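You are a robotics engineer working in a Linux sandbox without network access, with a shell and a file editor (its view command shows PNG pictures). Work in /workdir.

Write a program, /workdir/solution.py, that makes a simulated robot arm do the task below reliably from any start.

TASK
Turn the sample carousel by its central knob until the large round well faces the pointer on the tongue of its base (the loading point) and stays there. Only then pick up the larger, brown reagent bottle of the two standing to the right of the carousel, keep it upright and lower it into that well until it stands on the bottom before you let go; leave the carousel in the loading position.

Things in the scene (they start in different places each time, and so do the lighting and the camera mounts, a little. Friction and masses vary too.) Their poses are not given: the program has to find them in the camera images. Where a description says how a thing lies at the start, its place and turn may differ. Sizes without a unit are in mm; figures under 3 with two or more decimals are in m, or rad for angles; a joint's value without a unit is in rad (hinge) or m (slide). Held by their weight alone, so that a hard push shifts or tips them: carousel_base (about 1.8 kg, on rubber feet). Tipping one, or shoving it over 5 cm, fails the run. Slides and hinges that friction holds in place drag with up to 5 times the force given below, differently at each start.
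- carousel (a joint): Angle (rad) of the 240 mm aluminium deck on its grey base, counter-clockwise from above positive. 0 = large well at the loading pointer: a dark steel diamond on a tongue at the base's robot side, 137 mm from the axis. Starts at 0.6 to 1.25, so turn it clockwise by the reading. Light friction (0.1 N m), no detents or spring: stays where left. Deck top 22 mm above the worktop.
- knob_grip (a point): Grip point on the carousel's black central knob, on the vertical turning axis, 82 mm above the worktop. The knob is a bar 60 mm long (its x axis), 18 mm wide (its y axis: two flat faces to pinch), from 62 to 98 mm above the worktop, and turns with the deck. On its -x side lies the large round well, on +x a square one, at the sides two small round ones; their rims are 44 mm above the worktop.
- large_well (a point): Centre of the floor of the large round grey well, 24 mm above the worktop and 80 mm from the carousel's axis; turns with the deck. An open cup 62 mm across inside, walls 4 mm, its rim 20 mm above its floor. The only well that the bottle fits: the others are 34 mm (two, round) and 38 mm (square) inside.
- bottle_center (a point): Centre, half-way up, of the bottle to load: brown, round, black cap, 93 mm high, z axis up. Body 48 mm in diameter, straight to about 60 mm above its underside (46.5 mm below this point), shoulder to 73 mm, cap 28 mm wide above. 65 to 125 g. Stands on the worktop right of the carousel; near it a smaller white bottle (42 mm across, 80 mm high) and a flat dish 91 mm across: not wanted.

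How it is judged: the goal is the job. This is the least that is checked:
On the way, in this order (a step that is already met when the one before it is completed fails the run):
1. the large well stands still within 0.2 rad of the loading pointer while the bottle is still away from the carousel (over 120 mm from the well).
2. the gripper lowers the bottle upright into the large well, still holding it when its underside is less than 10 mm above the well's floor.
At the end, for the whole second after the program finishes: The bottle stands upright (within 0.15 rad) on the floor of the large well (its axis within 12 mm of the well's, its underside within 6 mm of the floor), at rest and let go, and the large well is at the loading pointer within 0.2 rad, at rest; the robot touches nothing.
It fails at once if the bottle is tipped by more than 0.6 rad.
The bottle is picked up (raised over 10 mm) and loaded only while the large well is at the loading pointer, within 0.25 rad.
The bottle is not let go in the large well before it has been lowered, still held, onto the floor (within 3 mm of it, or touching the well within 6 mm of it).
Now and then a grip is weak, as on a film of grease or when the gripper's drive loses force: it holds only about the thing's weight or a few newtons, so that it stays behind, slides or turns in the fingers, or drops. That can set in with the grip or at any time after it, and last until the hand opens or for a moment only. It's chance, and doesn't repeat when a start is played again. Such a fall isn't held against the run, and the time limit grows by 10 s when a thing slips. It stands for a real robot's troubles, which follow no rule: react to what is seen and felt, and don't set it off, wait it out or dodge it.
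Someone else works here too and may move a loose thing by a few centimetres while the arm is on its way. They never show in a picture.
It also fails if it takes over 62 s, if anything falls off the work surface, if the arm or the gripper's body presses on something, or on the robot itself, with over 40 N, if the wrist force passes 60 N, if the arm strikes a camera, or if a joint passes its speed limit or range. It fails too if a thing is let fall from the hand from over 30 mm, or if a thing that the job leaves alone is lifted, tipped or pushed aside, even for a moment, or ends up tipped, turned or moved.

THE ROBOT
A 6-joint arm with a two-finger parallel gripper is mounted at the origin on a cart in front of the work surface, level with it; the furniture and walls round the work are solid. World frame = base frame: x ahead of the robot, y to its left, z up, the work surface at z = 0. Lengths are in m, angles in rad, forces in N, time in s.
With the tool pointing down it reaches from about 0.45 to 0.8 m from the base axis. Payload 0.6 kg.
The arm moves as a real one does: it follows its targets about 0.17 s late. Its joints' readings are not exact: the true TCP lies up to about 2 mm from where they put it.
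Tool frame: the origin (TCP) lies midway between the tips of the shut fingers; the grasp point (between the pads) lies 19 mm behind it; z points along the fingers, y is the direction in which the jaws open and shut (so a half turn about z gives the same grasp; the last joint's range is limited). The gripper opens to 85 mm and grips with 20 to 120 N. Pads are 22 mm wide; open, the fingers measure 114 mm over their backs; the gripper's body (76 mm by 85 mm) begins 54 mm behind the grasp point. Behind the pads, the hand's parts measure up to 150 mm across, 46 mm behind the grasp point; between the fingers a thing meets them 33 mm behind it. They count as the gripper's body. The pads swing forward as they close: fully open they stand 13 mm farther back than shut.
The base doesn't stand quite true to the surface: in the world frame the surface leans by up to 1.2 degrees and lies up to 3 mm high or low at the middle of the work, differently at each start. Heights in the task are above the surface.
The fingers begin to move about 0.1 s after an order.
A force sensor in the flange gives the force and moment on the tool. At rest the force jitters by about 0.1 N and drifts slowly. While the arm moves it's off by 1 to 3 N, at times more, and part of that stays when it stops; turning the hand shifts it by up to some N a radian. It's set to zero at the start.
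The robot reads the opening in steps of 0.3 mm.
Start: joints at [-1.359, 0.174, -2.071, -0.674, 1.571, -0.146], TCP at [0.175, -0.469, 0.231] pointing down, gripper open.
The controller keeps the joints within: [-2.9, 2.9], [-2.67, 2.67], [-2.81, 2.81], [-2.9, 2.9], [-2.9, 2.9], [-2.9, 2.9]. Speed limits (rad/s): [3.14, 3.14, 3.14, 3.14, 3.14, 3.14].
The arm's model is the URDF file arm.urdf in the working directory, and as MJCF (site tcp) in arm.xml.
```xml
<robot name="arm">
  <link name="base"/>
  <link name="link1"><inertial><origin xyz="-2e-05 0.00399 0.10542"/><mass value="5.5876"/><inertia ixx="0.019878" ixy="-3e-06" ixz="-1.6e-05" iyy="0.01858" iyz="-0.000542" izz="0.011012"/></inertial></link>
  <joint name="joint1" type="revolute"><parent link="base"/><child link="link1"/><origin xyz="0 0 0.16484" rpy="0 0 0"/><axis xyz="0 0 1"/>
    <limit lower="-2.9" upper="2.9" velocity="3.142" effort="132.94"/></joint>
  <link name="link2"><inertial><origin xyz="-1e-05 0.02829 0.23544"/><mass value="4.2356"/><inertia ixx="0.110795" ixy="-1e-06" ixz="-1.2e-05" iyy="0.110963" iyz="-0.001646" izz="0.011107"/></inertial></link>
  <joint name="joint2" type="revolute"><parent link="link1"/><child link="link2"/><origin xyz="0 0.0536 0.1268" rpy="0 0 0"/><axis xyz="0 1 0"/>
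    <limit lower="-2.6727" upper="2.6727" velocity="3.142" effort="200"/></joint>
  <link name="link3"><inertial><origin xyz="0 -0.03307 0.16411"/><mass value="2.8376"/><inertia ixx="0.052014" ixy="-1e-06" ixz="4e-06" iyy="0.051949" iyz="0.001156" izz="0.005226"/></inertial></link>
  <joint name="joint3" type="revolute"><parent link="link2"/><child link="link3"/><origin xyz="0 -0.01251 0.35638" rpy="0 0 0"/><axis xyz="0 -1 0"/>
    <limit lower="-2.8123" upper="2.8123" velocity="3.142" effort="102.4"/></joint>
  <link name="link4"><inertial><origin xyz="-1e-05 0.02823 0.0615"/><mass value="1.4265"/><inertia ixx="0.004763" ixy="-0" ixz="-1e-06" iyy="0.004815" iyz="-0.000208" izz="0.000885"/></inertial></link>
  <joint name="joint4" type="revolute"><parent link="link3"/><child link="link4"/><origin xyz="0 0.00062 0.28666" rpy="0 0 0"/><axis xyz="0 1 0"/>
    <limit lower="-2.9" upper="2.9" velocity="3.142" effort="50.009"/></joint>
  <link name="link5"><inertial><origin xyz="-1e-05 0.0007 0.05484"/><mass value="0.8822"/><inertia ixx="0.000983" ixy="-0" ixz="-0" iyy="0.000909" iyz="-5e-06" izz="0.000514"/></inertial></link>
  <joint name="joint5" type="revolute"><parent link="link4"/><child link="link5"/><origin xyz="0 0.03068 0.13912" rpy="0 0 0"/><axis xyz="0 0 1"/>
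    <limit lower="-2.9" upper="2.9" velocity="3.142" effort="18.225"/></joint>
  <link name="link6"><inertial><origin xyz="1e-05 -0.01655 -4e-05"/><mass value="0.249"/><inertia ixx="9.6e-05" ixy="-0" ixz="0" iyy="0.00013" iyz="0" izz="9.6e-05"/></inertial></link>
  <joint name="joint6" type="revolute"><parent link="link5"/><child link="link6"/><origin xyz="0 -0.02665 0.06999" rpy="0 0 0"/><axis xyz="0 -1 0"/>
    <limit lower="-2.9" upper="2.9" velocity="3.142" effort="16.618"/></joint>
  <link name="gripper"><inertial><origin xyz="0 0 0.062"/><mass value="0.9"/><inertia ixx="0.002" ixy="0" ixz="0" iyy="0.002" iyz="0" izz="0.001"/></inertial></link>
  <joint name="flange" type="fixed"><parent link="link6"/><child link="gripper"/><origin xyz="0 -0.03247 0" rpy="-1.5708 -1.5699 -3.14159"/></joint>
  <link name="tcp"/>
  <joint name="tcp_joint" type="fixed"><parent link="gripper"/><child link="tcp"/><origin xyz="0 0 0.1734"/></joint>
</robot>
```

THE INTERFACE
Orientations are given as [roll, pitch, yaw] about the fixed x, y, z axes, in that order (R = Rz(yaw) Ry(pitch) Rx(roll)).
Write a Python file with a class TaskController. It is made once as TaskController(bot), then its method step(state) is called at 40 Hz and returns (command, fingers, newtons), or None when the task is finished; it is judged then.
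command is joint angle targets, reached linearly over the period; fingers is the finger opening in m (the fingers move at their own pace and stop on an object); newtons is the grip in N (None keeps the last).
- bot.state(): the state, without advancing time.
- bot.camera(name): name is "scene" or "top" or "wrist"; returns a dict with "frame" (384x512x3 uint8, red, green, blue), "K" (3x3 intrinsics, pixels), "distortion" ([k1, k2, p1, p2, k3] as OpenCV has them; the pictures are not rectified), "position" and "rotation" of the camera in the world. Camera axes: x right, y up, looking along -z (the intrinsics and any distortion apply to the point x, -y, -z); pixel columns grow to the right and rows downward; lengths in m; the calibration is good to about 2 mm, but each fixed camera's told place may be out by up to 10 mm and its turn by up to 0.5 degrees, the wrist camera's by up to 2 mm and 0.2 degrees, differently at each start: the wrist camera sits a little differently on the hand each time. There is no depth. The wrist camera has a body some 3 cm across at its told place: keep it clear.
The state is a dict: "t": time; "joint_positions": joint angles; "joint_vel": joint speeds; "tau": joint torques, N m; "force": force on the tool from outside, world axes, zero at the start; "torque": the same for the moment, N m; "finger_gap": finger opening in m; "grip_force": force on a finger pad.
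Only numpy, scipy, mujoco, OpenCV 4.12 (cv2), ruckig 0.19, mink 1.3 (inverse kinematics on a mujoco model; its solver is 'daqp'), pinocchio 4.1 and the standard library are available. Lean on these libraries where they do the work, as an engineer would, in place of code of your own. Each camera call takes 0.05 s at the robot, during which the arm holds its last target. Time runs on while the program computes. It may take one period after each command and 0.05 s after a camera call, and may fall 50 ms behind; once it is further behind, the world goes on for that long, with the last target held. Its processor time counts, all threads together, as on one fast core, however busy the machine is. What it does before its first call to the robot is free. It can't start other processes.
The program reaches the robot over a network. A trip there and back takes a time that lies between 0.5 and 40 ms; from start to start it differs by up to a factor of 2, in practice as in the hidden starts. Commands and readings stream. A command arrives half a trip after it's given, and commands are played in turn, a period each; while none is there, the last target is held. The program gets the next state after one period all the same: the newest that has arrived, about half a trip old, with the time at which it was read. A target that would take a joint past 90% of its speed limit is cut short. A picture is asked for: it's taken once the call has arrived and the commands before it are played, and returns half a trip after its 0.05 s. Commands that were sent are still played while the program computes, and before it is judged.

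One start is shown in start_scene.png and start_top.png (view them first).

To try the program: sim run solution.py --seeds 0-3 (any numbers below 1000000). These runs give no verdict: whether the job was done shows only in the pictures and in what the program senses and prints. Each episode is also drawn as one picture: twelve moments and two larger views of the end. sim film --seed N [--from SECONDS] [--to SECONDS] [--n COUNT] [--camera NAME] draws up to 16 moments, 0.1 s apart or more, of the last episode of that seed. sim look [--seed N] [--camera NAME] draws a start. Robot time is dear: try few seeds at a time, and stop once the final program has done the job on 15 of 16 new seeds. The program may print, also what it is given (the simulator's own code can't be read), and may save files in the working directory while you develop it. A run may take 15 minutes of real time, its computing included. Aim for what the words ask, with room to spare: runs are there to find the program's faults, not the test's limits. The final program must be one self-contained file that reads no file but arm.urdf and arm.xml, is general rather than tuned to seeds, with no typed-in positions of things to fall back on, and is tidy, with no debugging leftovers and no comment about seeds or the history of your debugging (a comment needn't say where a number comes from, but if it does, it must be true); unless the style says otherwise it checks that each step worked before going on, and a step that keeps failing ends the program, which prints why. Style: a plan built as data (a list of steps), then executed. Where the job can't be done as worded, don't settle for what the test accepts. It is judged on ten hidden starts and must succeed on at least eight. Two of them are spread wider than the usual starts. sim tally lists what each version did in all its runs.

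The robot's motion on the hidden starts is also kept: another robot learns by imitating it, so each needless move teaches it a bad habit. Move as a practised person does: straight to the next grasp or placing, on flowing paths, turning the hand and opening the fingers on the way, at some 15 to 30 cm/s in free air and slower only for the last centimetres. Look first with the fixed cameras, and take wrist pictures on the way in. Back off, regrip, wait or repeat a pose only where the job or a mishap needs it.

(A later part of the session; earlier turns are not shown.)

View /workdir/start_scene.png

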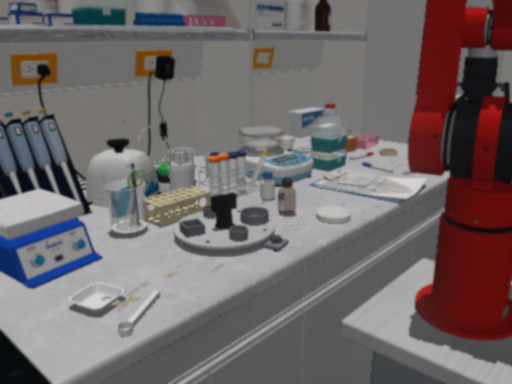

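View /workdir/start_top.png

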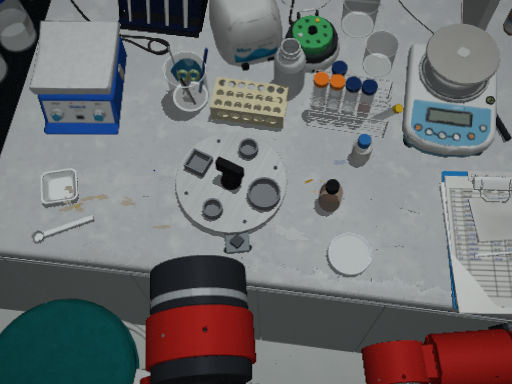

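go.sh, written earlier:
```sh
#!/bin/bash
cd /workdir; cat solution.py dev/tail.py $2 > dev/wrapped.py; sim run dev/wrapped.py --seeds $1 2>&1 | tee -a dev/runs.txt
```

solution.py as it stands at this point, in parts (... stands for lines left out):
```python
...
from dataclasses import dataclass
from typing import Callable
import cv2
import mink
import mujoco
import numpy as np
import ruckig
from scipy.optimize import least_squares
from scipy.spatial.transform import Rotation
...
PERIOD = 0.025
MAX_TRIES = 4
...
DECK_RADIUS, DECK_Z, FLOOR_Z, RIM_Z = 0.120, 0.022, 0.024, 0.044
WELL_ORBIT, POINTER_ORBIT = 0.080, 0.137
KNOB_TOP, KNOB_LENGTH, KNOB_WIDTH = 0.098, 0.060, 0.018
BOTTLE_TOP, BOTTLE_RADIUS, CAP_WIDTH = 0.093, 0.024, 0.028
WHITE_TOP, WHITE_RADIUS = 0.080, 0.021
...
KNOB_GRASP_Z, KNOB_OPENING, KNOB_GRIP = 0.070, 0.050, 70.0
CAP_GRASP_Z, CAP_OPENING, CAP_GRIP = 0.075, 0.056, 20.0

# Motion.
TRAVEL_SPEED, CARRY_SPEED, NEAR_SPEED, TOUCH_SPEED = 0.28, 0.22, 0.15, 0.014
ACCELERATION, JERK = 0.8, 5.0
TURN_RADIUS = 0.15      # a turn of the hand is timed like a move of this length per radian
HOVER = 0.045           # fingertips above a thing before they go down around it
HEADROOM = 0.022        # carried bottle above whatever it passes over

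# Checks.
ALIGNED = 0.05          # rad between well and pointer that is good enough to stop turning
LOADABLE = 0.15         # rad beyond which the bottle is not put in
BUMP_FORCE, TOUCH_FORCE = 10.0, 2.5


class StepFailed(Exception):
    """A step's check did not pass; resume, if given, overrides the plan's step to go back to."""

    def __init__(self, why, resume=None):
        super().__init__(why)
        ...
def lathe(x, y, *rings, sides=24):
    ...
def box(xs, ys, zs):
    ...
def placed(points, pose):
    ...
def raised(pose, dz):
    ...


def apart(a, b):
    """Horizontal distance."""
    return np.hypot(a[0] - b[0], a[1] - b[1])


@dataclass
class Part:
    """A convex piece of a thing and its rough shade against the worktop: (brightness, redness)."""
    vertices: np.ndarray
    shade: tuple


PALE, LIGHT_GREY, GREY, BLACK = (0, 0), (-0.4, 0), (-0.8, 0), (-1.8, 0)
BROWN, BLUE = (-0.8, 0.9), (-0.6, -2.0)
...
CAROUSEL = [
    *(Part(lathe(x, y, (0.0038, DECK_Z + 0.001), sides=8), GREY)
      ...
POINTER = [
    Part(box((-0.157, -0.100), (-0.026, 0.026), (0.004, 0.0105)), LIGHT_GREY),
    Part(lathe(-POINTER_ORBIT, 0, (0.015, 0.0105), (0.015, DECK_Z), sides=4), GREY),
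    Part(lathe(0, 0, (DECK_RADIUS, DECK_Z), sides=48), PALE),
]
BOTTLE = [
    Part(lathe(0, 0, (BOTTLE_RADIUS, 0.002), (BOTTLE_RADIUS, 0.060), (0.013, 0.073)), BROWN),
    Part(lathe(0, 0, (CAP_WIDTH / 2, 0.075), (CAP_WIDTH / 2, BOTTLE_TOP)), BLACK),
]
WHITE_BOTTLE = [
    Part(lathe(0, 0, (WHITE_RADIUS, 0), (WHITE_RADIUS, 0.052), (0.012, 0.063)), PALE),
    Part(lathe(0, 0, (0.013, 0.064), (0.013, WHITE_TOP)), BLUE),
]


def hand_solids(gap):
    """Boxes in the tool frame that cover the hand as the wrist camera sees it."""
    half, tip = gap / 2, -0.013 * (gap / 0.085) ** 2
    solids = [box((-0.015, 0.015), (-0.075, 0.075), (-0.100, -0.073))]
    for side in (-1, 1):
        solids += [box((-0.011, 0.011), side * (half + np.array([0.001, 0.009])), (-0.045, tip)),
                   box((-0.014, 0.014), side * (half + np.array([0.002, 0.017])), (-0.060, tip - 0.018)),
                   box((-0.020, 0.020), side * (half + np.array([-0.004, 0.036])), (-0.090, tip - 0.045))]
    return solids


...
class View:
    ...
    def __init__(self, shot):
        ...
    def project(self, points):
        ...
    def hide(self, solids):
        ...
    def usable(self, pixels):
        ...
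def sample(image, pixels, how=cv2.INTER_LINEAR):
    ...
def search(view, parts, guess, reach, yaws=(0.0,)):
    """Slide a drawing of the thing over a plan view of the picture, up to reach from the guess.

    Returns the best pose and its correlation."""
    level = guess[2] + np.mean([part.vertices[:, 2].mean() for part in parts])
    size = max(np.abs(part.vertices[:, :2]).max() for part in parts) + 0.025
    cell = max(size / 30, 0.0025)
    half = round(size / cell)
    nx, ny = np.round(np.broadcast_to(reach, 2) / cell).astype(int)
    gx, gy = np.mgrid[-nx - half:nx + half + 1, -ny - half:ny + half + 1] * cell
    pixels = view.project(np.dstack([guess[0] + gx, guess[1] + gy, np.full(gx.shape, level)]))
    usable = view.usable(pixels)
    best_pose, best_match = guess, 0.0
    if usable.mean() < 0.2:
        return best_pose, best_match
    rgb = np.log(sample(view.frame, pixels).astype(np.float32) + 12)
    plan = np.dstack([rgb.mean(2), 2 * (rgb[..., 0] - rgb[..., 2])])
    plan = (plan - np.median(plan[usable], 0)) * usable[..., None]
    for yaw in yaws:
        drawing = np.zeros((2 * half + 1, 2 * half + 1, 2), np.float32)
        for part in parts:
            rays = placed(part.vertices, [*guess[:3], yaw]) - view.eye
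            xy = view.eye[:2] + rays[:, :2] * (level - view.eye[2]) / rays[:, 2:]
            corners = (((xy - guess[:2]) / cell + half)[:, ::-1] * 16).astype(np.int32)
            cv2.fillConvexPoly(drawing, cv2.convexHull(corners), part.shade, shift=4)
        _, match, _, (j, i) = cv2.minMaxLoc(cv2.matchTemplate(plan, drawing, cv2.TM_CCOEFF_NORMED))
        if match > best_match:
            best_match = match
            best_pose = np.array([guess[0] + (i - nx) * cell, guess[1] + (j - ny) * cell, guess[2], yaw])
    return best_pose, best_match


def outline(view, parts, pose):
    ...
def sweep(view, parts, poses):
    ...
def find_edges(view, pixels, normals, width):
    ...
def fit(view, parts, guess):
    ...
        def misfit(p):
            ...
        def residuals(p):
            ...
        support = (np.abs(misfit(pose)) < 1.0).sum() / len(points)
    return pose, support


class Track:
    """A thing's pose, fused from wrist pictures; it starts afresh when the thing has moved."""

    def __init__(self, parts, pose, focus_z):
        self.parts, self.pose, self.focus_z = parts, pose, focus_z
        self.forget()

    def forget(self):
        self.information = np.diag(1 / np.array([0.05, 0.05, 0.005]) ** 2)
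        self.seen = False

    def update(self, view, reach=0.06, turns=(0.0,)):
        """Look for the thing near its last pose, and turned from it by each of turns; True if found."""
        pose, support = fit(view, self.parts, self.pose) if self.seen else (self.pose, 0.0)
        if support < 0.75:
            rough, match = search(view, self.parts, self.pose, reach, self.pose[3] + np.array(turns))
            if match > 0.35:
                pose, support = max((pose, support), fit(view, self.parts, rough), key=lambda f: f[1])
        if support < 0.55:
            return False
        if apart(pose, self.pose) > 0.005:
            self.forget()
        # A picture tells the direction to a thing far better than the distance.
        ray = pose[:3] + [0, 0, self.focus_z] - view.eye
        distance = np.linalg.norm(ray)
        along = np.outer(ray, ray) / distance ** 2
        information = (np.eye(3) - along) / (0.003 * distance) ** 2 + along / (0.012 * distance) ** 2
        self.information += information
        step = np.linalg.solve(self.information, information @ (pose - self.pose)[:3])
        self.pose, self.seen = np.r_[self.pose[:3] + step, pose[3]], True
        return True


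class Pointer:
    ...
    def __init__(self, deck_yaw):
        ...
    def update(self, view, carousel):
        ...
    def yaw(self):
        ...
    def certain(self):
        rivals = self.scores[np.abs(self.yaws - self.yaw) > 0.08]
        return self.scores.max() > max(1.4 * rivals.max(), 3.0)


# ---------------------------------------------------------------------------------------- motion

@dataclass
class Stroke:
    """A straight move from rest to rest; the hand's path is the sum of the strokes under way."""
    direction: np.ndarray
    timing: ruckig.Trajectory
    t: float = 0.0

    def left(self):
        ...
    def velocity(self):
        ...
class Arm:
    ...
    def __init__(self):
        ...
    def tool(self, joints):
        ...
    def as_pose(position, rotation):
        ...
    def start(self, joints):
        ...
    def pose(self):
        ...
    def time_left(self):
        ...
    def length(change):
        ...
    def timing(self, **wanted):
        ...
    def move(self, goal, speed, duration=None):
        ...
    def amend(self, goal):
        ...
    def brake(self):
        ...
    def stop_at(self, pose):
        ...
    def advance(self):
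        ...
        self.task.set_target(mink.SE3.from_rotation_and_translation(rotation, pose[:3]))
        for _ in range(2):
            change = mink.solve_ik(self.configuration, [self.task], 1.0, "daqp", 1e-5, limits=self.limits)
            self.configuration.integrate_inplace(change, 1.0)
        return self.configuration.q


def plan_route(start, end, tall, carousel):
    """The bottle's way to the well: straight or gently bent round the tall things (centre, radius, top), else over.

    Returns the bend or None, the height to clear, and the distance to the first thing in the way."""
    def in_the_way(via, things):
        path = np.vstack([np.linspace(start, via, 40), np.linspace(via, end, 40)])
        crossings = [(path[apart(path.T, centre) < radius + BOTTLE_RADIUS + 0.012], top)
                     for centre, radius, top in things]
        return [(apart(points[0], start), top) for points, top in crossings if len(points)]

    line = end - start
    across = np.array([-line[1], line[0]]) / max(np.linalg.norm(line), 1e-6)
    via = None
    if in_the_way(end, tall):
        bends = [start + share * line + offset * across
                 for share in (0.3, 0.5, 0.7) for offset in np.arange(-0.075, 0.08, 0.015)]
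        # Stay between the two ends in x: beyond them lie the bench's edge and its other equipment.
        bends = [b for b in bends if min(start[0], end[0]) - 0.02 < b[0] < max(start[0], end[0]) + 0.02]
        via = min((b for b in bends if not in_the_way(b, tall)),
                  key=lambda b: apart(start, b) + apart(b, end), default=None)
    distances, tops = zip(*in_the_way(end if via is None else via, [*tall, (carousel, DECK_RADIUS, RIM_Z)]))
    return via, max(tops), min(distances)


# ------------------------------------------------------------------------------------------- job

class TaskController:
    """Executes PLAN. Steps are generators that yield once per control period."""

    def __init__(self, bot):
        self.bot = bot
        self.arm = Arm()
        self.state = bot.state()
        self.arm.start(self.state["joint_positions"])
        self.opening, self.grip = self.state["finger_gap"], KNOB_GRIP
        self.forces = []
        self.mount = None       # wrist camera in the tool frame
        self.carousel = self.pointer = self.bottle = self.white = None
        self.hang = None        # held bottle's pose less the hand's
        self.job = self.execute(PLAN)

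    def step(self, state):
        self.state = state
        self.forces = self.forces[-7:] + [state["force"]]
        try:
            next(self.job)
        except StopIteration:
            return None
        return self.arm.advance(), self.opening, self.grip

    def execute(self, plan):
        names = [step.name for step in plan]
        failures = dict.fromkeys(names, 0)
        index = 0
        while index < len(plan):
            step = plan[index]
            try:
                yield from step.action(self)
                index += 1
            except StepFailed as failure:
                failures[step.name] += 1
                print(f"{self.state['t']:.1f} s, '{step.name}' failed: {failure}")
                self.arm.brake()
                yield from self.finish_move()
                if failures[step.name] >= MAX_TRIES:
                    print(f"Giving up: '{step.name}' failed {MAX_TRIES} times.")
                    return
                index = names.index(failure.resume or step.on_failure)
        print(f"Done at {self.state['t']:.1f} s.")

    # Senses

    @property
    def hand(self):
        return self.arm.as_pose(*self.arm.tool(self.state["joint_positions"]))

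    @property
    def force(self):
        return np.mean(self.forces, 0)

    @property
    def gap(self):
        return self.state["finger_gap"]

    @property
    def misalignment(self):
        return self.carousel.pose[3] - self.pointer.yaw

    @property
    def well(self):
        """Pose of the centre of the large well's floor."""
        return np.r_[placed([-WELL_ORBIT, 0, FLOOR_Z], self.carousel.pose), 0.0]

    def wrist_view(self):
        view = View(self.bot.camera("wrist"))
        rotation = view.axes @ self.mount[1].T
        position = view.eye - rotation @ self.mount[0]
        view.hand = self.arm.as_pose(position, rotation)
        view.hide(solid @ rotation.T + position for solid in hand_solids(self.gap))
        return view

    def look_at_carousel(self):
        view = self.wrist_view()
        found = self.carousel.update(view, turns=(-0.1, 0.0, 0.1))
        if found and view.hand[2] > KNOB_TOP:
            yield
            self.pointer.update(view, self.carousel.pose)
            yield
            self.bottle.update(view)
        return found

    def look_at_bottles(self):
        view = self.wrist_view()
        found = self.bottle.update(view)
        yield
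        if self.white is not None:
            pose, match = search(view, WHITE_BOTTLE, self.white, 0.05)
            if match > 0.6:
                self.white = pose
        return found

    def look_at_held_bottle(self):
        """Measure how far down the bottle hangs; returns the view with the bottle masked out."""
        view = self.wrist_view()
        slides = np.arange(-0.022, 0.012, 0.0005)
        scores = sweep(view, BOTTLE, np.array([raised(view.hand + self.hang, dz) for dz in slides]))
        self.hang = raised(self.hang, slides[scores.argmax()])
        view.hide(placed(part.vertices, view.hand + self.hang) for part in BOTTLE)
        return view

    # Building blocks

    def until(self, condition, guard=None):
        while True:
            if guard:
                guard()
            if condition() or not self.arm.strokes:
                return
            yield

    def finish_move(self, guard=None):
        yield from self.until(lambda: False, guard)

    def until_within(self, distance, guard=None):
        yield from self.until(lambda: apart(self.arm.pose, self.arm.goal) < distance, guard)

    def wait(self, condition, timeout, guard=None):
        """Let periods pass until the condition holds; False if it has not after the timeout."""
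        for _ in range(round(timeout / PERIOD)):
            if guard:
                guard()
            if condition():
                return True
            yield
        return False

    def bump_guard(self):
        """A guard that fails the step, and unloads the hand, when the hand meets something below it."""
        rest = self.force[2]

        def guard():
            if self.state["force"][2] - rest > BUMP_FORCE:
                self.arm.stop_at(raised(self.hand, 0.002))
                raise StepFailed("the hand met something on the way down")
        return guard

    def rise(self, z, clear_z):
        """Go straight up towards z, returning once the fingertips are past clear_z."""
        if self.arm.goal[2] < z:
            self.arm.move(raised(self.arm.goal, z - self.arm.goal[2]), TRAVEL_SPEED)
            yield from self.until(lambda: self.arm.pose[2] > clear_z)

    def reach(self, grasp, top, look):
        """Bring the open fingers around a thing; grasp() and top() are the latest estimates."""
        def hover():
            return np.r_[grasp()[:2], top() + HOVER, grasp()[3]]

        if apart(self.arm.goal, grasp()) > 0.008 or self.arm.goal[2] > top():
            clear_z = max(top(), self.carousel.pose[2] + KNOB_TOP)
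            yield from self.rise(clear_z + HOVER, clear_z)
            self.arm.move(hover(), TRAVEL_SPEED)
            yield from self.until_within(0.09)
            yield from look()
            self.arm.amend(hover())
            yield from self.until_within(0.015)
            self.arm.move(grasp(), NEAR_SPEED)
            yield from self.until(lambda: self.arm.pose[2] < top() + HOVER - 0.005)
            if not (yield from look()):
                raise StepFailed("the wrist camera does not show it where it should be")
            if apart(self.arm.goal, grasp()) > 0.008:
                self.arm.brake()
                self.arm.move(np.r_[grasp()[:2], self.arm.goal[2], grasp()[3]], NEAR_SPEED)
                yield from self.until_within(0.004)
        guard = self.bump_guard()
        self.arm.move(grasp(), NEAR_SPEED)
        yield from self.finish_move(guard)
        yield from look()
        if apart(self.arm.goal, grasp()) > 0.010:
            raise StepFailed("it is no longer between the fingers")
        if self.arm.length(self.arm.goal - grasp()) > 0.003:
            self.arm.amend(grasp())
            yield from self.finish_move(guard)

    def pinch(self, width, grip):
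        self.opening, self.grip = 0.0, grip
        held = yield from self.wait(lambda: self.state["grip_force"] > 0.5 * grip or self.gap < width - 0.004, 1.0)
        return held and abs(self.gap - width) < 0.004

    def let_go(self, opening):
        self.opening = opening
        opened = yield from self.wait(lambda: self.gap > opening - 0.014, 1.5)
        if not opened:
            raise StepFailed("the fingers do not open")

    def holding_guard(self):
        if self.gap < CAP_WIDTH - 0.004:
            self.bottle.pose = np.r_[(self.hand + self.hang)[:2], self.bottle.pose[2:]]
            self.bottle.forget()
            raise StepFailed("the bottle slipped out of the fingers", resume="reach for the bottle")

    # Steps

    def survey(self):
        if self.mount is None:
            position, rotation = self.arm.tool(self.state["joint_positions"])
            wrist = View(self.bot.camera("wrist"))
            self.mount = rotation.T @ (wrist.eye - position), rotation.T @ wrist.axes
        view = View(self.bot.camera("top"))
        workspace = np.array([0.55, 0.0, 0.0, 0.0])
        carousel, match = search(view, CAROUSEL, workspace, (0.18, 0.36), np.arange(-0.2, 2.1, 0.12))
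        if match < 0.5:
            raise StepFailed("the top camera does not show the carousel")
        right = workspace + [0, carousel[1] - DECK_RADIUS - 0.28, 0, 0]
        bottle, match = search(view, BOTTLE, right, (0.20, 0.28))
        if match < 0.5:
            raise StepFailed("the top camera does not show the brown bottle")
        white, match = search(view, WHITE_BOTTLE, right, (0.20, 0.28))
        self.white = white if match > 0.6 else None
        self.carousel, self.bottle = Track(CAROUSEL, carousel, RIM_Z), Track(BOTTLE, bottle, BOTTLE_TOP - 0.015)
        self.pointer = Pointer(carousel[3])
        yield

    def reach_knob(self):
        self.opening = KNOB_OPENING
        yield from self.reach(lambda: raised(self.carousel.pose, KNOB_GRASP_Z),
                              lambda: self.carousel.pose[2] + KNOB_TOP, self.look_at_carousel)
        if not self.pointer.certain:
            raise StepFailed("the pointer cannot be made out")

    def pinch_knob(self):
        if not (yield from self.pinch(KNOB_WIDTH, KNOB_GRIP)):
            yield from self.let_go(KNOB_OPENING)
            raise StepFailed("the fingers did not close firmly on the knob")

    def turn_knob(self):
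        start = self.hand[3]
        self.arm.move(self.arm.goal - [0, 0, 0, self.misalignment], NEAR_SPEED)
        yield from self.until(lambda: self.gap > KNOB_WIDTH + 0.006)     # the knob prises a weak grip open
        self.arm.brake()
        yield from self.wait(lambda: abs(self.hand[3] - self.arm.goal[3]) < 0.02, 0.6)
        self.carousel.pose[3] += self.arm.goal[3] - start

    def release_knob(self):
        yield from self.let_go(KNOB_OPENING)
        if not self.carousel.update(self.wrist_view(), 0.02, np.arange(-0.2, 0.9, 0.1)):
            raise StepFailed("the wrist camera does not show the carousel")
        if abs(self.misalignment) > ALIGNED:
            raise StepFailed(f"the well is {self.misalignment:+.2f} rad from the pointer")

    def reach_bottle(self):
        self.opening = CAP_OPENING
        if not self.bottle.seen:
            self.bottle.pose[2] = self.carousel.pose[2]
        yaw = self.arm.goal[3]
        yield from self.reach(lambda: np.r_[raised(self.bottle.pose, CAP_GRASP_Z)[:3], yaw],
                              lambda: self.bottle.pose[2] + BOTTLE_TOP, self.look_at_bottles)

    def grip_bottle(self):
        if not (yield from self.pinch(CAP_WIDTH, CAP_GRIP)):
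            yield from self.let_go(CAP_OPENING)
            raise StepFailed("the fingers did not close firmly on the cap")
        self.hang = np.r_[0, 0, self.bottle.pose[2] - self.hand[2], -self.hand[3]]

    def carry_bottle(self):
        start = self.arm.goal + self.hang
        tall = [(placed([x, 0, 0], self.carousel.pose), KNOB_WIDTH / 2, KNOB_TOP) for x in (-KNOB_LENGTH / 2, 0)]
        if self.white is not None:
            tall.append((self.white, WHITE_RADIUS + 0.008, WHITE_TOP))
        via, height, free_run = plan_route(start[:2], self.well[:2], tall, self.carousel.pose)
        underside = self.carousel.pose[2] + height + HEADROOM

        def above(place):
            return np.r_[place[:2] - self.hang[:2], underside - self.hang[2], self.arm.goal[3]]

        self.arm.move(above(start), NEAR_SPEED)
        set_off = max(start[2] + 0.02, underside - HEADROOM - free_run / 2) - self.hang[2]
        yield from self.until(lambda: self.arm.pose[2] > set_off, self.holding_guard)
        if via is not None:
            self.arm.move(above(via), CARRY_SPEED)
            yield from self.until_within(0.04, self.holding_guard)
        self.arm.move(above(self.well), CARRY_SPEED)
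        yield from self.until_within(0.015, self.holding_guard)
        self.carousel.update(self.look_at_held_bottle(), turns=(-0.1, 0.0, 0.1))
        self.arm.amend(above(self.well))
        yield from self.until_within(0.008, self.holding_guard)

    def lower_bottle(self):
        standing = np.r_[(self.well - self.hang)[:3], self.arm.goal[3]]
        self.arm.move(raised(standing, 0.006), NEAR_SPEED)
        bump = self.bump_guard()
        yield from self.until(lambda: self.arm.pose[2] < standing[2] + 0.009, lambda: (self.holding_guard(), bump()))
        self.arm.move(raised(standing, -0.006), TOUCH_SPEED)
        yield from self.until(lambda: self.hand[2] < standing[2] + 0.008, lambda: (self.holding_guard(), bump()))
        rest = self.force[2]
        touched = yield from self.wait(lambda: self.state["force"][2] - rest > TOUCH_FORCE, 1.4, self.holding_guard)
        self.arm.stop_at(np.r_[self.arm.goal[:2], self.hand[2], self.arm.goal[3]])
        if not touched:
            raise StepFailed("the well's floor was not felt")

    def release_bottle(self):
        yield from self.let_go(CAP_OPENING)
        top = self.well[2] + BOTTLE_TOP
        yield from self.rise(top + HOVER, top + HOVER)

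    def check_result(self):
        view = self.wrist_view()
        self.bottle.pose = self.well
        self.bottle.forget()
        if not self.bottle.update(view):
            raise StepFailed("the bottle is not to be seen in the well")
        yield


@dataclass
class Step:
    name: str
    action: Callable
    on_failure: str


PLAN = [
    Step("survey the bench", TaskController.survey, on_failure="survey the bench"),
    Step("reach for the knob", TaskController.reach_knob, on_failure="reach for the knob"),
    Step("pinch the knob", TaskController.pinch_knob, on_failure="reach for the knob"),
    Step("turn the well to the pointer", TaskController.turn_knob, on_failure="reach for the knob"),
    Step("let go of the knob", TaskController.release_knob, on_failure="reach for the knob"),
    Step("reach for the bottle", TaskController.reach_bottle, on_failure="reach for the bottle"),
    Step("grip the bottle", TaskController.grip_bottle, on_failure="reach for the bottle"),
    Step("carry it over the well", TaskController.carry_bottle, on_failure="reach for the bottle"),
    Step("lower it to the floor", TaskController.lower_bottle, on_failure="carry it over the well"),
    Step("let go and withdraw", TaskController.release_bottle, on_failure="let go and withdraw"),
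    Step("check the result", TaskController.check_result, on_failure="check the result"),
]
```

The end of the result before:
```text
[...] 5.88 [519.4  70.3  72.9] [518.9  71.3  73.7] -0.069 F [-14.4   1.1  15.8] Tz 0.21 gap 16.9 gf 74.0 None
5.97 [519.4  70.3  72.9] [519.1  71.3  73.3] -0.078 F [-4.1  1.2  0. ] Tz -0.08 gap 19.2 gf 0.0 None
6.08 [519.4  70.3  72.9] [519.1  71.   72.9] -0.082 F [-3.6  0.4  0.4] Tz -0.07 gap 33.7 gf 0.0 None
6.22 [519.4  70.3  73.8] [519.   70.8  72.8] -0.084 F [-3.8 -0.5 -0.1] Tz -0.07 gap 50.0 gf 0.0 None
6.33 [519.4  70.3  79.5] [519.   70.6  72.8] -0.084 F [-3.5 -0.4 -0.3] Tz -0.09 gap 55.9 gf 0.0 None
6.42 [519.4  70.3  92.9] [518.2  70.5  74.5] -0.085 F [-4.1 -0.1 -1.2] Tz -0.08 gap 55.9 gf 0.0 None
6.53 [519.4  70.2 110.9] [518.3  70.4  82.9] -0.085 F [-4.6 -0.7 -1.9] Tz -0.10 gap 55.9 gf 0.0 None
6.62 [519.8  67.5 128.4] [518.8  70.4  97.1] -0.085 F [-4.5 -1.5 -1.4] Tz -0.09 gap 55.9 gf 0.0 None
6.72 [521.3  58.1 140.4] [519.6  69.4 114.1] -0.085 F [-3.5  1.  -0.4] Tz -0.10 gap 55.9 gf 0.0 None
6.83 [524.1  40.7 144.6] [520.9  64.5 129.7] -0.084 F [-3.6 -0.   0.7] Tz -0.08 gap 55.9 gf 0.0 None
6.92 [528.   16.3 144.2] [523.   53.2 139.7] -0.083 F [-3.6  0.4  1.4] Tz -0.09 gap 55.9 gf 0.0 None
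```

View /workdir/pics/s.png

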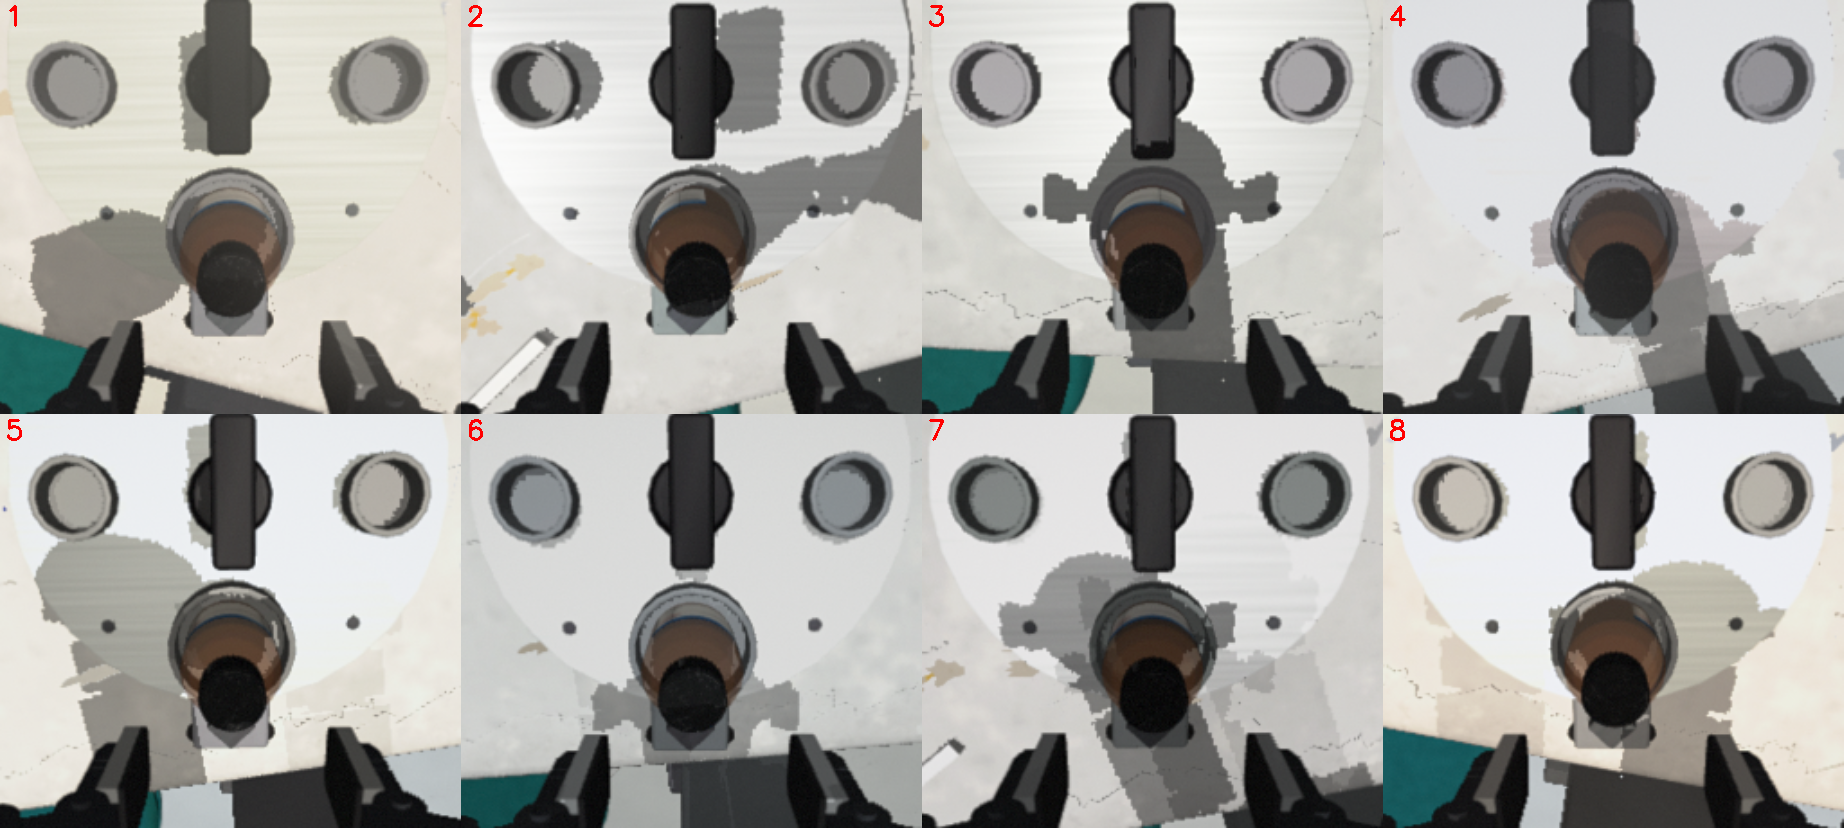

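```bash
cd /workdir; python - <<'E'
s=open('solution.py').read()
def rep(a,b):
    global s
    assert s.count(a)==1,a
    s=s.replace(a,b)
def between(a,b,new):
    global s
    i=s.index(a);j=s.index(b,i); s=s[:i]+new+s[j:]
rep('''HEADROOM = 0.022        # carried bottle above whatever it passes over
''','''HEADROOM = 0.022        # carried bottle above whatever it passes over
LOOKOUT_Z = 0.24        # fingertip height for a wide look when a thing has been lost from sight
''')
rep('''BUMP_FORCE, TOUCH_FORCE = 10.0, 2.5
''','''MAX_SLIDE = 0.005       # m the cap may slide in the fingers on lifting before it is gripped anew
BUMP_FORCE = 8.0        # N, unexpected contact at speed
TOUCH_FORCE = 3.0       # N, expected contact while creeping
''')
between('def plan_route','# ------------------------------------------------------------------------------------------- job','''def plan_route(start, end, obstacles):
    """The bottle's cheapest way, straight or gently bent, past or over obstacles (centre, radius, top).

    Returns the bend or None, the height to clear, and the distance to the first thing in the way."""
    line = end - start
    across = np.array([-line[1], line[0]]) / max(np.linalg.norm(line), 1e-6)
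    bends = [start + share * line + offset * across
             for share in (0.3, 0.5, 0.7) for offset in np.arange(-0.06, 0.07, 0.02)]
    # Stay between the two ends in x: beyond them lie the bench's edge and its other equipment.
    bends = [b for b in bends if min(start[0], end[0]) - 0.02 < b[0] < max(start[0], end[0]) + 0.02]
    routes = []
    for bend in [None, *bends]:
        via = (start + end) / 2 if bend is None else bend
        path = np.vstack([np.linspace(start, via, 40), np.linspace(via, end, 40)])
        height, free_run = 0.0, np.inf
        for centre, radius, top in obstacles:
            over = path[apart(path.T, centre) < radius + BOTTLE_RADIUS + 0.012]
            if len(over):
                height, free_run = max(height, top), min(free_run, apart(over[0], start))
        cost = apart(start, via) + apart(via, end) + 2 * height + (0 if bend is None else 0.005)
        routes.append((cost, bend, height, free_run))
    return min(routes, key=lambda route: route[0])[1:]


''')
rep('''        self.hang = None        # held bottle's pose less the hand's
''','''        self.hang = None        # held bottle's pose less the hand's
''')
between('    def look_at_carousel','@dataclass\nclass Step','''    def look_at_carousel(self, wide=False):
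        view = self.wrist_view()
        if wide:
            found = self.carousel.update(view, 0.12, np.arange(-1.2, 1.3, 0.12))
        else:
            found = self.carousel.update(view, turns=SMALL_TURNS)
        if found and view.hand[2] > KNOB_TOP:
            yield
            self.pointer.update(view, self.carousel.pose)
            yield
            self.find_bottle(view)
        return found and self.pointer.certain

    def look_at_bottle(self, wide=False):
        view = self.wrist_view()
        found = self.find_bottle(view, 0.20 if wide else 0.06)
        yield
        if self.white is not None:
            pose, match = search(view, WHITE_BOTTLE, self.white, 0.05)
            if match > 0.6:
                self.white = pose
        if found and self.on_deck(self.bottle.pose):
            view.hide(placed(part.vertices, self.bottle.pose) for part in BOTTLE)
            self.carousel.update(view, turns=np.arange(-0.3, 0.4, 0.1))
        return found

    def on_deck(self, pose):
        return apart(pose, self.carousel.pose) < DECK_RADIUS

    def find_bottle(self, view, reach=0.06):
        """A bottle not yet seen up close is looked for on the worktop and, if near the deck, on that too."""
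        if self.bottle.seen:
            return self.bottle.update(view, reach)
        levels = [0.0, FLOOR_Z] if apart(self.bottle.pose, self.carousel.pose) < DECK_RADIUS + reach else [0.0]
        for level in levels:
            guess = np.r_[self.bottle.pose[:2], self.carousel.pose[2] + level, 0.0]
            track = Track(BOTTLE, guess)
            if track.update(view, reach) and self.on_deck(track.pose) == (level > 0):
                self.bottle = track
                return True
        return False

    def look_at_held_bottle(self):
        """Measure how far down the bottle hangs; returns the view with the bottle masked out."""
        view = self.wrist_view()
        slides = np.arange(-0.020, 0.016, 0.0005)
        scores = sweep(view, BOTTLE, np.array([raised(view.hand + self.hang, dz) for dz in slides]))
        self.hang = raised(self.hang, slides[scores.argmax()])
        view.hide(placed(part.vertices, view.hand + self.hang) for part in BOTTLE)
        return view

    # Building blocks

    def until(self, condition, guard=None):
        """Let the move run until the condition holds or the move is over; the guard may fail the step."""
        while True:
            if guard:
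                guard()
            if condition() or not self.arm.strokes:
                return
            yield

    def finish_move(self, guard=None):
        yield from self.until(lambda: False, guard)

    def until_within(self, distance, guard=None):
        yield from self.until(lambda: apart(self.arm.pose, self.arm.goal) < distance, guard)

    def wait(self, condition, timeout, guard=None):
        """Let periods pass until the condition holds; False if it has not after the timeout."""
        for _ in range(round(timeout / PERIOD)):
            if guard:
                guard()
            if condition():
                return True
            yield
        return False

    def bump_guard(self):
        """A guard that unloads the hand and fails the step when the hand meets something below it."""
        rest = self.force[2]

        def guard():
            if self.state["force"][2] - rest > BUMP_FORCE:
                self.arm.stop_at(raised(self.hand, 0.002))
                raise StepFailed("the hand met something on the way down")
        return guard

    def holding_guard(self):
        if self.gap < CAP_WIDTH - 0.005:
            self.opening = CAP_OPENING
            self.bottle = Track(BOTTLE, self.hand + self.hang)
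            raise StepFailed("the bottle slipped out of the fingers", resume="reach for the bottle")

    def rise(self, z, clear_z):
        """Go straight up to z, returning as soon as the fingertips are past clear_z."""
        if self.arm.goal[2] < clear_z:
            self.arm.move(raised(self.arm.goal, z - self.arm.goal[2]), TRAVEL_SPEED)
            yield from self.until(lambda: self.arm.pose[2] > clear_z)

    def reach(self, grasp, look):
        """Bring the open fingers around a thing; grasp() is the latest estimate of where they belong."""
        def hover():
            return raised(grasp(), HOVER)

        if apart(self.arm.goal, grasp()) > 0.008 or abs(self.arm.goal[2] - grasp()[2]) > 0.005:
            clear_z = self.carousel.pose[2] + KNOB_TOP
            yield from self.rise(max(hover()[2], clear_z + 0.04), max(hover()[2] - 0.04, clear_z))
            self.arm.move(hover(), TRAVEL_SPEED)
            yield from self.until_within(0.09)
            yield from look()
            self.arm.amend(hover())
            yield from self.until_within(0.015)
            self.arm.move(grasp(), NEAR_SPEED)
            yield from self.until(lambda: self.arm.pose[2] < hover()[2] - 0.005)
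            if not (yield from look()):
                self.arm.brake()
                yield from self.rise(LOOKOUT_Z, LOOKOUT_Z)
                yield from look(wide=True)
                raise StepFailed("the wrist camera does not show it where it should be")
            if self.arm.length(self.arm.goal - grasp()) > 0.008:
                self.arm.brake()
                self.arm.move(np.r_[grasp()[:2], max(self.arm.goal[2], hover()[2] - 0.03), grasp()[3]], NEAR_SPEED)
                yield from self.until_within(0.004)
        guard = self.bump_guard()
        self.arm.move(grasp(), NEAR_SPEED)
        yield from self.finish_move(guard)
        yield from look()
        if apart(self.arm.goal, grasp()) > 0.010:
            raise StepFailed("it is no longer between the fingers")
        if self.arm.length(self.arm.goal - grasp()) > 0.003:
            self.arm.amend(grasp())
            yield from self.finish_move(guard)

    def pinch(self, width, grip):
        """Close the fingers; True if they hold something of this width with the ordered force."""
        self.opening, self.grip = 0.0, grip
        yield from self.wait(lambda: self.gap < width + 0.002, 0.8)
        firm = yield from self.wait(lambda: self.firm, 0.15)
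        return firm and abs(self.gap - width) < 0.004

    def let_go(self, opening):
        self.opening = opening
        if not (yield from self.wait(lambda: self.gap > opening - 0.014, 1.5)):
            raise StepFailed("the fingers do not open")

    def cap_grasp(self, yaw):
        """The grasp on the cap, turned from yaw only as far as keeps the fingers off the white bottle."""
        position = raised(self.bottle.pose, CAP_GRASP_Z)[:3]
        if self.white is not None:
            for turn in (0.0, 0.3, -0.3, 0.6, -0.6, 0.9, -0.9):
                along, across, _ = np.abs(placed(self.white[:3] - position, [0, 0, 0, -yaw - turn]))
                if along > 0.030 or across > CAP_OPENING / 2 + 0.036:
                    return np.r_[position, yaw + turn]
        return np.r_[position, yaw]

    def hand_for(self, bottle):
        """The hand's pose that puts the held bottle's underside here."""
        return np.r_[bottle[:3] - self.hang[:3], self.arm.goal[3]]

    def route_to(self, place):
        """Bend, height of the bottle's underside, and height from which it may move sideways."""
        obstacles = [(self.carousel.pose, DECK_RADIUS, RIM_Z)]
        obstacles += [(placed([x, 0, 0], self.carousel.pose), KNOB_WIDTH / 2, KNOB_TOP)
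                      for x in (-KNOB_LENGTH / 2, 0, KNOB_LENGTH / 2)]
        if self.white is not None:
            obstacles.append((self.white, WHITE_RADIUS + 0.008, WHITE_TOP))
        bend, height, free_run = plan_route((self.arm.goal + self.hang)[:2], place[:2], obstacles)
        top = self.carousel.pose[2] + height
        return bend, top + HEADROOM, top - free_run / 2

    def set_off(self, place):
        """Lift the held bottle and start it towards a point above place; returns its travelling height."""
        bend, z, clear_z = self.route_to(place)
        start = self.arm.goal + self.hang
        clear_z = max(clear_z, self.carousel.pose[2] + 0.03)
        self.arm.move(self.hand_for(np.r_[start[:2], max(z, start[2])]), NEAR_SPEED)
        yield from self.until(lambda: (self.arm.pose + self.hang)[2] > clear_z, self.holding_guard)
        if bend is not None:
            self.arm.move(self.hand_for(np.r_[bend, z]), CARRY_SPEED)
            yield from self.until_within(0.04, self.holding_guard)
        self.arm.move(self.hand_for(np.r_[place[:2], z]), CARRY_SPEED)
        return z

    def set_down(self, place):
        """Lower the held bottle until it meets something; returns its underside's height above place."""
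        standing = self.hand_for(place)
        rest = self.force[2]

        def pressed(limit):
            return min(force[2] for force in self.forces[-2:]) - rest > limit

        if self.arm.goal[2] > standing[2] + 0.006:
            self.arm.move(raised(standing, 0.005), NEAR_SPEED)
        yield from self.until(lambda: self.arm.pose[2] < standing[2] + 0.008 or pressed(BUMP_FORCE), self.holding_guard)
        self.arm.move(raised(standing, -0.008), TOUCH_SPEED)
        yield from self.until(lambda: self.hand[2] < standing[2] + 0.008 or pressed(BUMP_FORCE), self.holding_guard)
        touched = pressed(BUMP_FORCE)
        if not touched:
            rest = self.force[2]
            touched = yield from self.wait(lambda: pressed(TOUCH_FORCE), self.arm.time_left + 0.2, self.holding_guard)
        self.arm.stop_at(np.r_[self.arm.goal[:2], self.hand[2], self.arm.goal[3]])
        if not touched or self.hand[2] > standing[2] + 0.004:
            # The bottle may have slid in the fingers.
            yield
            self.look_at_held_bottle()
        return (self.hand + self.hang - place)[2], touched

    def put_back(self):
        """Stand the held bottle where it was picked up and let go."""
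        self.arm.brake()
        if apart(self.arm.goal + self.hang, self.bottle.pose) > 0.02:
            yield from self.set_off(self.bottle.pose)
            yield from self.until_within(0.008, self.holding_guard)
        yield from self.set_down(self.bottle.pose)
        yield from self.let_go(CAP_OPENING)

    # Steps

    def survey(self):
        if self.mount is None:
            position, rotation = self.arm.tool(self.state["joint_positions"])
            wrist = View(self.bot.camera("wrist"))
            self.mount = rotation.T @ (wrist.eye - position), rotation.T @ wrist.axes
        view = View(self.bot.camera("top"))
        in_reach = np.array([0.55, 0.0, 0.0, 0.0])
        carousel, match = search(view, CAROUSEL, in_reach, (0.18, 0.36), np.arange(-0.2, 2.1, 0.12))
        if match < 0.45:
            raise StepFailed("the top camera does not show the carousel")
        to_its_right = in_reach + [0, carousel[1] - DECK_RADIUS - 0.28, 0, 0]
        bottle, match = search(view, BOTTLE, to_its_right, (0.20, 0.28))
        if match < 0.5:
            raise StepFailed("the top camera does not show the brown bottle")
        white, match = search(view, WHITE_BOTTLE, to_its_right, (0.20, 0.28))
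        self.white = white if match > 0.6 else None
        self.carousel, self.bottle = Track(CAROUSEL, carousel), Track(BOTTLE, bottle)
        self.pointer = Pointer(carousel[3])
        yield

    def reach_knob(self):
        self.opening = KNOB_OPENING
        yield from self.reach(lambda: raised(self.carousel.pose, KNOB_GRASP_Z), self.look_at_carousel)

    def pinch_knob(self):
        if not (yield from self.pinch(KNOB_WIDTH, KNOB_GRIP)):
            yield from self.let_go(KNOB_OPENING)
            raise StepFailed("the fingers did not close firmly on the knob")

    def turn_knob(self):
        start = self.hand[3]
        self.arm.move(self.arm.goal - [0, 0, 0, self.misalignment], NEAR_SPEED)
        yield from self.until(lambda: self.gap > KNOB_WIDTH + 0.006)     # the knob prises a weak grip open
        self.arm.brake()
        yield from self.wait(lambda: abs(self.hand[3] - self.arm.goal[3]) < 0.02, 0.6)
        self.carousel.pose[3] += self.arm.goal[3] - start

    def release_knob(self):
        yield from self.let_go(KNOB_OPENING)
        view = self.wrist_view()
        if not self.carousel.update(view, 0.02, np.arange(-0.2, 0.9, 0.1)):
            yield from self.rise(LOOKOUT_Z, LOOKOUT_Z)
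            if not (yield from self.look_at_carousel(wide=True)):
                raise StepFailed("the wrist camera does not show the carousel")
        if abs(self.misalignment) > ALIGNED:
            raise StepFailed(f"the well is {self.misalignment:+.2f} rad from the pointer")

    def reach_bottle(self):
        self.opening = CAP_OPENING
        if not self.bottle.seen:
            self.bottle.pose[2] = self.carousel.pose[2] + self.on_deck(self.bottle.pose) * FLOOR_Z
        yaw = self.arm.goal[3]
        yield from self.reach(lambda: self.cap_grasp(yaw), self.look_at_bottle)
        if abs(self.misalignment) > LOADABLE:
            raise StepFailed("the well has left the pointer", resume="reach for the knob")

    def grip_bottle(self):
        if not (yield from self.pinch(CAP_WIDTH, CAP_GRIP)):
            yield from self.let_go(CAP_OPENING)
            raise StepFailed("the fingers did not close firmly on the cap")
        # The jaws centre the cap between them, but not along the pads.
        hand = self.hand
        along = np.array([np.cos(hand[3]), np.sin(hand[3])])
        offset = self.bottle.pose - hand
        self.hang = np.r_[along * (along @ offset[:2]), offset[2:]]

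    def lift_bottle(self):
        gripped_at, hang = self.hand[2], self.hang
        _, z, _ = self.route_to(self.well)
        self.arm.move(self.hand_for(np.r_[(self.arm.goal + hang)[:2], z]), NEAR_SPEED)
        yield from self.wait(lambda: self.hand[2] > gripped_at + 0.005 or not self.firm, 1.0, self.holding_guard)
        self.look_at_held_bottle()
        if hang[2] - self.hang[2] > MAX_SLIDE or not self.firm:
            yield from self.put_back()
            raise StepFailed("the grip on the cap is weak")

    def carry_bottle(self):
        z = yield from self.set_off(self.well)
        yield from self.until_within(0.015, self.holding_guard)
        self.carousel.update(self.look_at_held_bottle(), turns=SMALL_TURNS)
        if abs(self.misalignment) > LOADABLE:
            yield from self.put_back()
            raise StepFailed("the well has left the pointer", resume="reach for the knob")
        self.arm.amend(np.r_[self.hand_for(self.well)[:2], self.arm.goal[2:]])
        yield from self.until_within(0.008, self.holding_guard)

    def lower_bottle(self):
        height, touched = yield from self.set_down(self.well)
        if touched and abs(height - (RIM_Z - FLOOR_Z)) < 0.008:
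            yield from self.put_back()
            raise StepFailed("the bottle met the well's rim", resume="reach for the bottle")
        if height > (0.005 if touched else 0.001):
            raise StepFailed("the bottle is not on the well's floor yet")

    def release_bottle(self):
        yield from self.let_go(CAP_OPENING)
        z = self.well[2] + CAP_GRASP_Z + HOVER
        yield from self.rise(z, z)

    def check_result(self):
        view = self.wrist_view()
        self.bottle = Track(BOTTLE, self.well)
        yield
        if not self.bottle.update(view):
            raise StepFailed("the bottle is not to be seen standing in the well")
        view.hide(placed(part.vertices, self.bottle.pose) for part in BOTTLE)
        self.carousel.update(view, turns=SMALL_TURNS)
        if apart(self.bottle.pose, self.well) > 0.012:
            raise StepFailed("the bottle stands beside the well", resume="reach for the bottle")
        if abs(self.misalignment) > LOADABLE:
            raise StepFailed("the well has left the pointer", resume="reach for the knob")


''')
rep('''        z = yield from self.set_off(self.well)
''','''        yield from self.set_off(self.well)
''')
rep('''; returns its travelling height."""''','''."""''')
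rep('''CARRY_SPEED)
        return z
''','''CARRY_SPEED)
''')
rep('''returns its underside's height above place."""''','''returns its height above place and whether it touched."""''')
rep('''    @property
    def misalignment''','''    @property
    def firm(self):
        return self.state["grip_force"] > 0.5 * self.grip

    @property
    def misalignment''')
rep('''HOVER = 0.045           # fingertips above a thing before they go down around it''','''HOVER = 0.068           # fingertips above their grasp before they go down''')
rep('''    def __init__(self, parts, pose, focus_z):
        self.parts, self.pose, self.focus_z = parts, pose, focus_z
''','''    def __init__(self, parts, pose):
        self.parts, self.pose = parts, np.array(pose)
''')
rep("ray = pose[:3] + [0, 0, self.focus_z] - view.eye","ray = pose[:3] + [0, 0, middle_height(self.parts)] - view.eye")
rep("level = guess[2] + np.mean([part.vertices[:, 2].mean() for part in parts])","level = guess[2] + middle_height(parts)")
rep('''def hand_solids''','''def middle_height(parts):
    return np.mean([part.vertices[:, 2].mean() for part in parts])


def hand_solids''')
rep('''# Checks.
''','''# Checks.
SMALL_TURNS = (-0.1, 0.0, 0.1)      # deck yaws tried about the expected one
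''')
rep('''    Step("carry it over''','''    Step("lift it", TaskController.lift_bottle, on_failure="reach for the bottle"),
    Step("carry it over''')
rep('lower_bottle, on_failure="carry it over the well"','lower_bottle, on_failure="lower it to the floor"')
open('solution.py','w').write(s)
E
cat > dev/f_faults.py <<'E'
# fault injection: the fault is picked from the queue file
import os as _os
def _pick():
    for n in sorted(_os.listdir('/workdir/dev/q')):
        try: _os.rename('/workdir/dev/q/'+n,'/workdir/dev/qd_'+n); _os.remove('/workdir/dev/qd_'+n); return n.split('_',1)[1]
        except OSError: pass
    return 'none'
_F={}
def _hook(s,r):
    if 'k' not in _F: _F['k']=_pick(); print('FAULT',_F['k'])
    k=_F['k']; steps=[n for n in s.notes if n[3]=='STEP']; name=steps[-1][4]; age=len(s.log)-steps[-1][1]
    first=sum(n[4]==name for n in steps)==1
    if _F.get('on') and r[1]>0.001: _F['on']=False; _F['k']='done'
    def loosen(gap,n):
        _F.setdefault('n',0); _F['n']+=1; _F['on']=True
        return (r[0],gap,r[2]) if _F['n']<=n else r
    if k=='knob' and (_F.get('on') or name.startswith('turn') and first and age>20): return loosen(.032,999)
    if k=='stay' and (_F.get('on') or name=='lift it' and first and age>8): return loosen(.030,12)
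    if k=='slide' and (_F.get('on') or name.startswith('carry') and first and age>30): return loosen(.0285,2)
    if k=='drop' and (_F.get('on') or name.startswith('carry') and first and age>28): return loosen(.031,6)
    if k=='dropwell' and (_F.get('on') or name.startswith('lower') and first and age>14): return loosen(.031,6)
    if k=='rim' and name.startswith('carry') and first and len(s.arm.strokes) and apart(s.arm.pose,s.well)<.03 and not _F.get('x'):
        _F['x']=1; s.hang=s.hang+[0,0.011,0,0]
    if k=='lost' and name=='reach for the bottle' and first and not _F.get('x'):
        _F['x']=1; s.bottle=Track(BOTTLE,s.bottle.pose+[0.03,0.11,0,0]); s.arm.amend(s.arm.goal)
    return r
E
mkdir -p dev/q; touch dev/q/1_knob dev/q/2_stay dev/q/3_slide dev/q/4_drop dev/q/5_dropwell dev/q/6_rim dev/q/7_lost; dev/go.sh 10-16 dev/f_faults.py
```

```text
seed 10: ran (15.91 s, 0.21 s of it while the program computed)
  peaks (forces smoothed over 0.04 s; joint_speed as a share of its limit): {'wrist_N': 9.53, 'joint_speed': 0.37}
  printed:
    FAULT knob
    5.3 s, 'let go of the knob' failed: the well is +0.63 rad from the pointer
    Done at 14.6 s.
    /workdir/data/run_1799224643207.pkl misalign 0.011 pointer 7.5/3.2 bottle-well [ 1.4  0.3 -0.9]
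seed 11: ran (17.94 s, 0.17 s of it while the program computed)
  peaks (forces smoothed over 0.04 s; joint_speed as a share of its limit): {'wrist_N': 35.18, 'joint_speed': 0.37}
  printed:
    FAULT stay
    8.9 s, 'lift it' failed: the bottle slipped out of the fingers
    10.6 s, 'reach for the bottle' failed: the wrist camera does not show it where it should be
    Done at 16.6 s.
    /workdir/data/run_1799224670111.pkl misalign 0.015 pointer 5.0/2.3 bottle-well [ 1.5 -2.3 -1.7]
seed 12: ran (15.51 s, 0.17 s of it while the program computed)
  peaks (forces smoothed over 0.04 s; joint_speed as a share of its limit): {'wrist_N': 11.65, 'joint_speed': 0.32}
  printed:
    FAULT slide
    Done at 14.2 s.
    /workdir/data/run_1799224645234.pkl misalign 0.010 pointer 8.8/2.4 bottle-well [ 0.3  0.6 -2.3]
seed 13: ran (18.95 s, 0.22 s of it while the program computed)
  peaks (forces smoothed over 0.04 s; joint_speed as a share of its limit): {'wrist_N': 13.52, 'joint_speed': 0.4}; upsets: ['reagent_bottle was moved 32 mm at 2.2 s']
  printed:
    FAULT drop
    10.0 s, 'carry it over the well' failed: the bottle slipped out of the fingers
    12.1 s, 'reach for the bottle' failed: the wrist camera does not show it where it should be
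    13.9 s, 'reach for the bottle' failed: the wrist camera does not show it where it should be
    15.8 s, 'reach for the bottle' failed: the wrist camera does not show it where it should be
    17.6 s, 'reach for the bottle' failed: the wrist camera does not show it where it should be
    Giving up: 'reach for the bottle' failed 4 times.
    /workdir/data/run_1799224654272.pkl misalign 0.012 pointer 6.9/3.0 bottle-well [  46.  -147.2  -24. ]
seed 14: ran (20.58 s, 0.12 s of it while the program computed)
  peaks (forces smoothed over 0.04 s; joint_speed as a share of its limit): {'wrist_N': 23.43, 'joint_speed': 0.4}
  printed:
    FAULT dropwell
    12.7 s, 'lower it to the floor' failed: the bottle slipped out of the fingers
    14.2 s, 'reach for the bottle' failed: the wrist camera does not show it where it should be
    15.9 s, 'reach for the bottle' failed: the wrist camera does not show it where it should be
    17.6 s, 'reach for the bottle' failed: the wrist camera does not show it where it should be
    19.3 s, 'reach for the bottle' failed: the wrist camera does not show it where it should be
    Giving up: 'reach for the bottle' failed 4 times.
    /workdir/data/run_1799224680273.pkl misalign 0.009 pointer 8.8/3.1 bottle-well [ 1.4 -0.5  0. ]
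seed 15: ran (14.93 s, 0.07 s of it while the program computed)
  peaks (forces smoothed over 0.04 s; joint_speed as a share of its limit): {'wrist_N': 14.76, 'joint_speed': 0.32}
  printed:
    FAULT rim
    Done at 13.6 s.
    /workdir/data/run_1799224680615.pkl misalign 0.011 pointer 8.8/3.6 bottle-well [ 0.2 -2.2 -2.2]
seed 16: ran (16.8 s, 0.15 s of it while the program computed)
  peaks (forces smoothed over 0.04 s; joint_speed as a share of its limit): {'wrist_N': 20.21, 'joint_speed': 0.32}; upsets: ['reagent_bottle was moved 20 mm at 6.9 s']
  printed:
    FAULT lost
    8.6 s, 'reach for the bottle' failed: the wrist camera does not show it where it should be
    Done at 15.5 s.
    /workdir/data/run_1799224684925.pkl misalign 0.008 pointer 13.3/4.2 bottle-well [ 1.9  0.2 -1.5]
seed 10 drawn, picture: /workdir/pics/film_32_10.png
seed 11 drawn, picture: /workdir/pics/film_32_11.png
seed 12 drawn, picture: /workdir/pics/film_32_12.png
seed 13 drawn, picture: /workdir/pics/film_32_13.png
seed 14 drawn, picture: /workdir/pics/film_32_14.png
seed 15 drawn, picture: /workdir/pics/film_32_15.png
seed 16 drawn, picture: /workdir/pics/film_32_16.png
7 run
```

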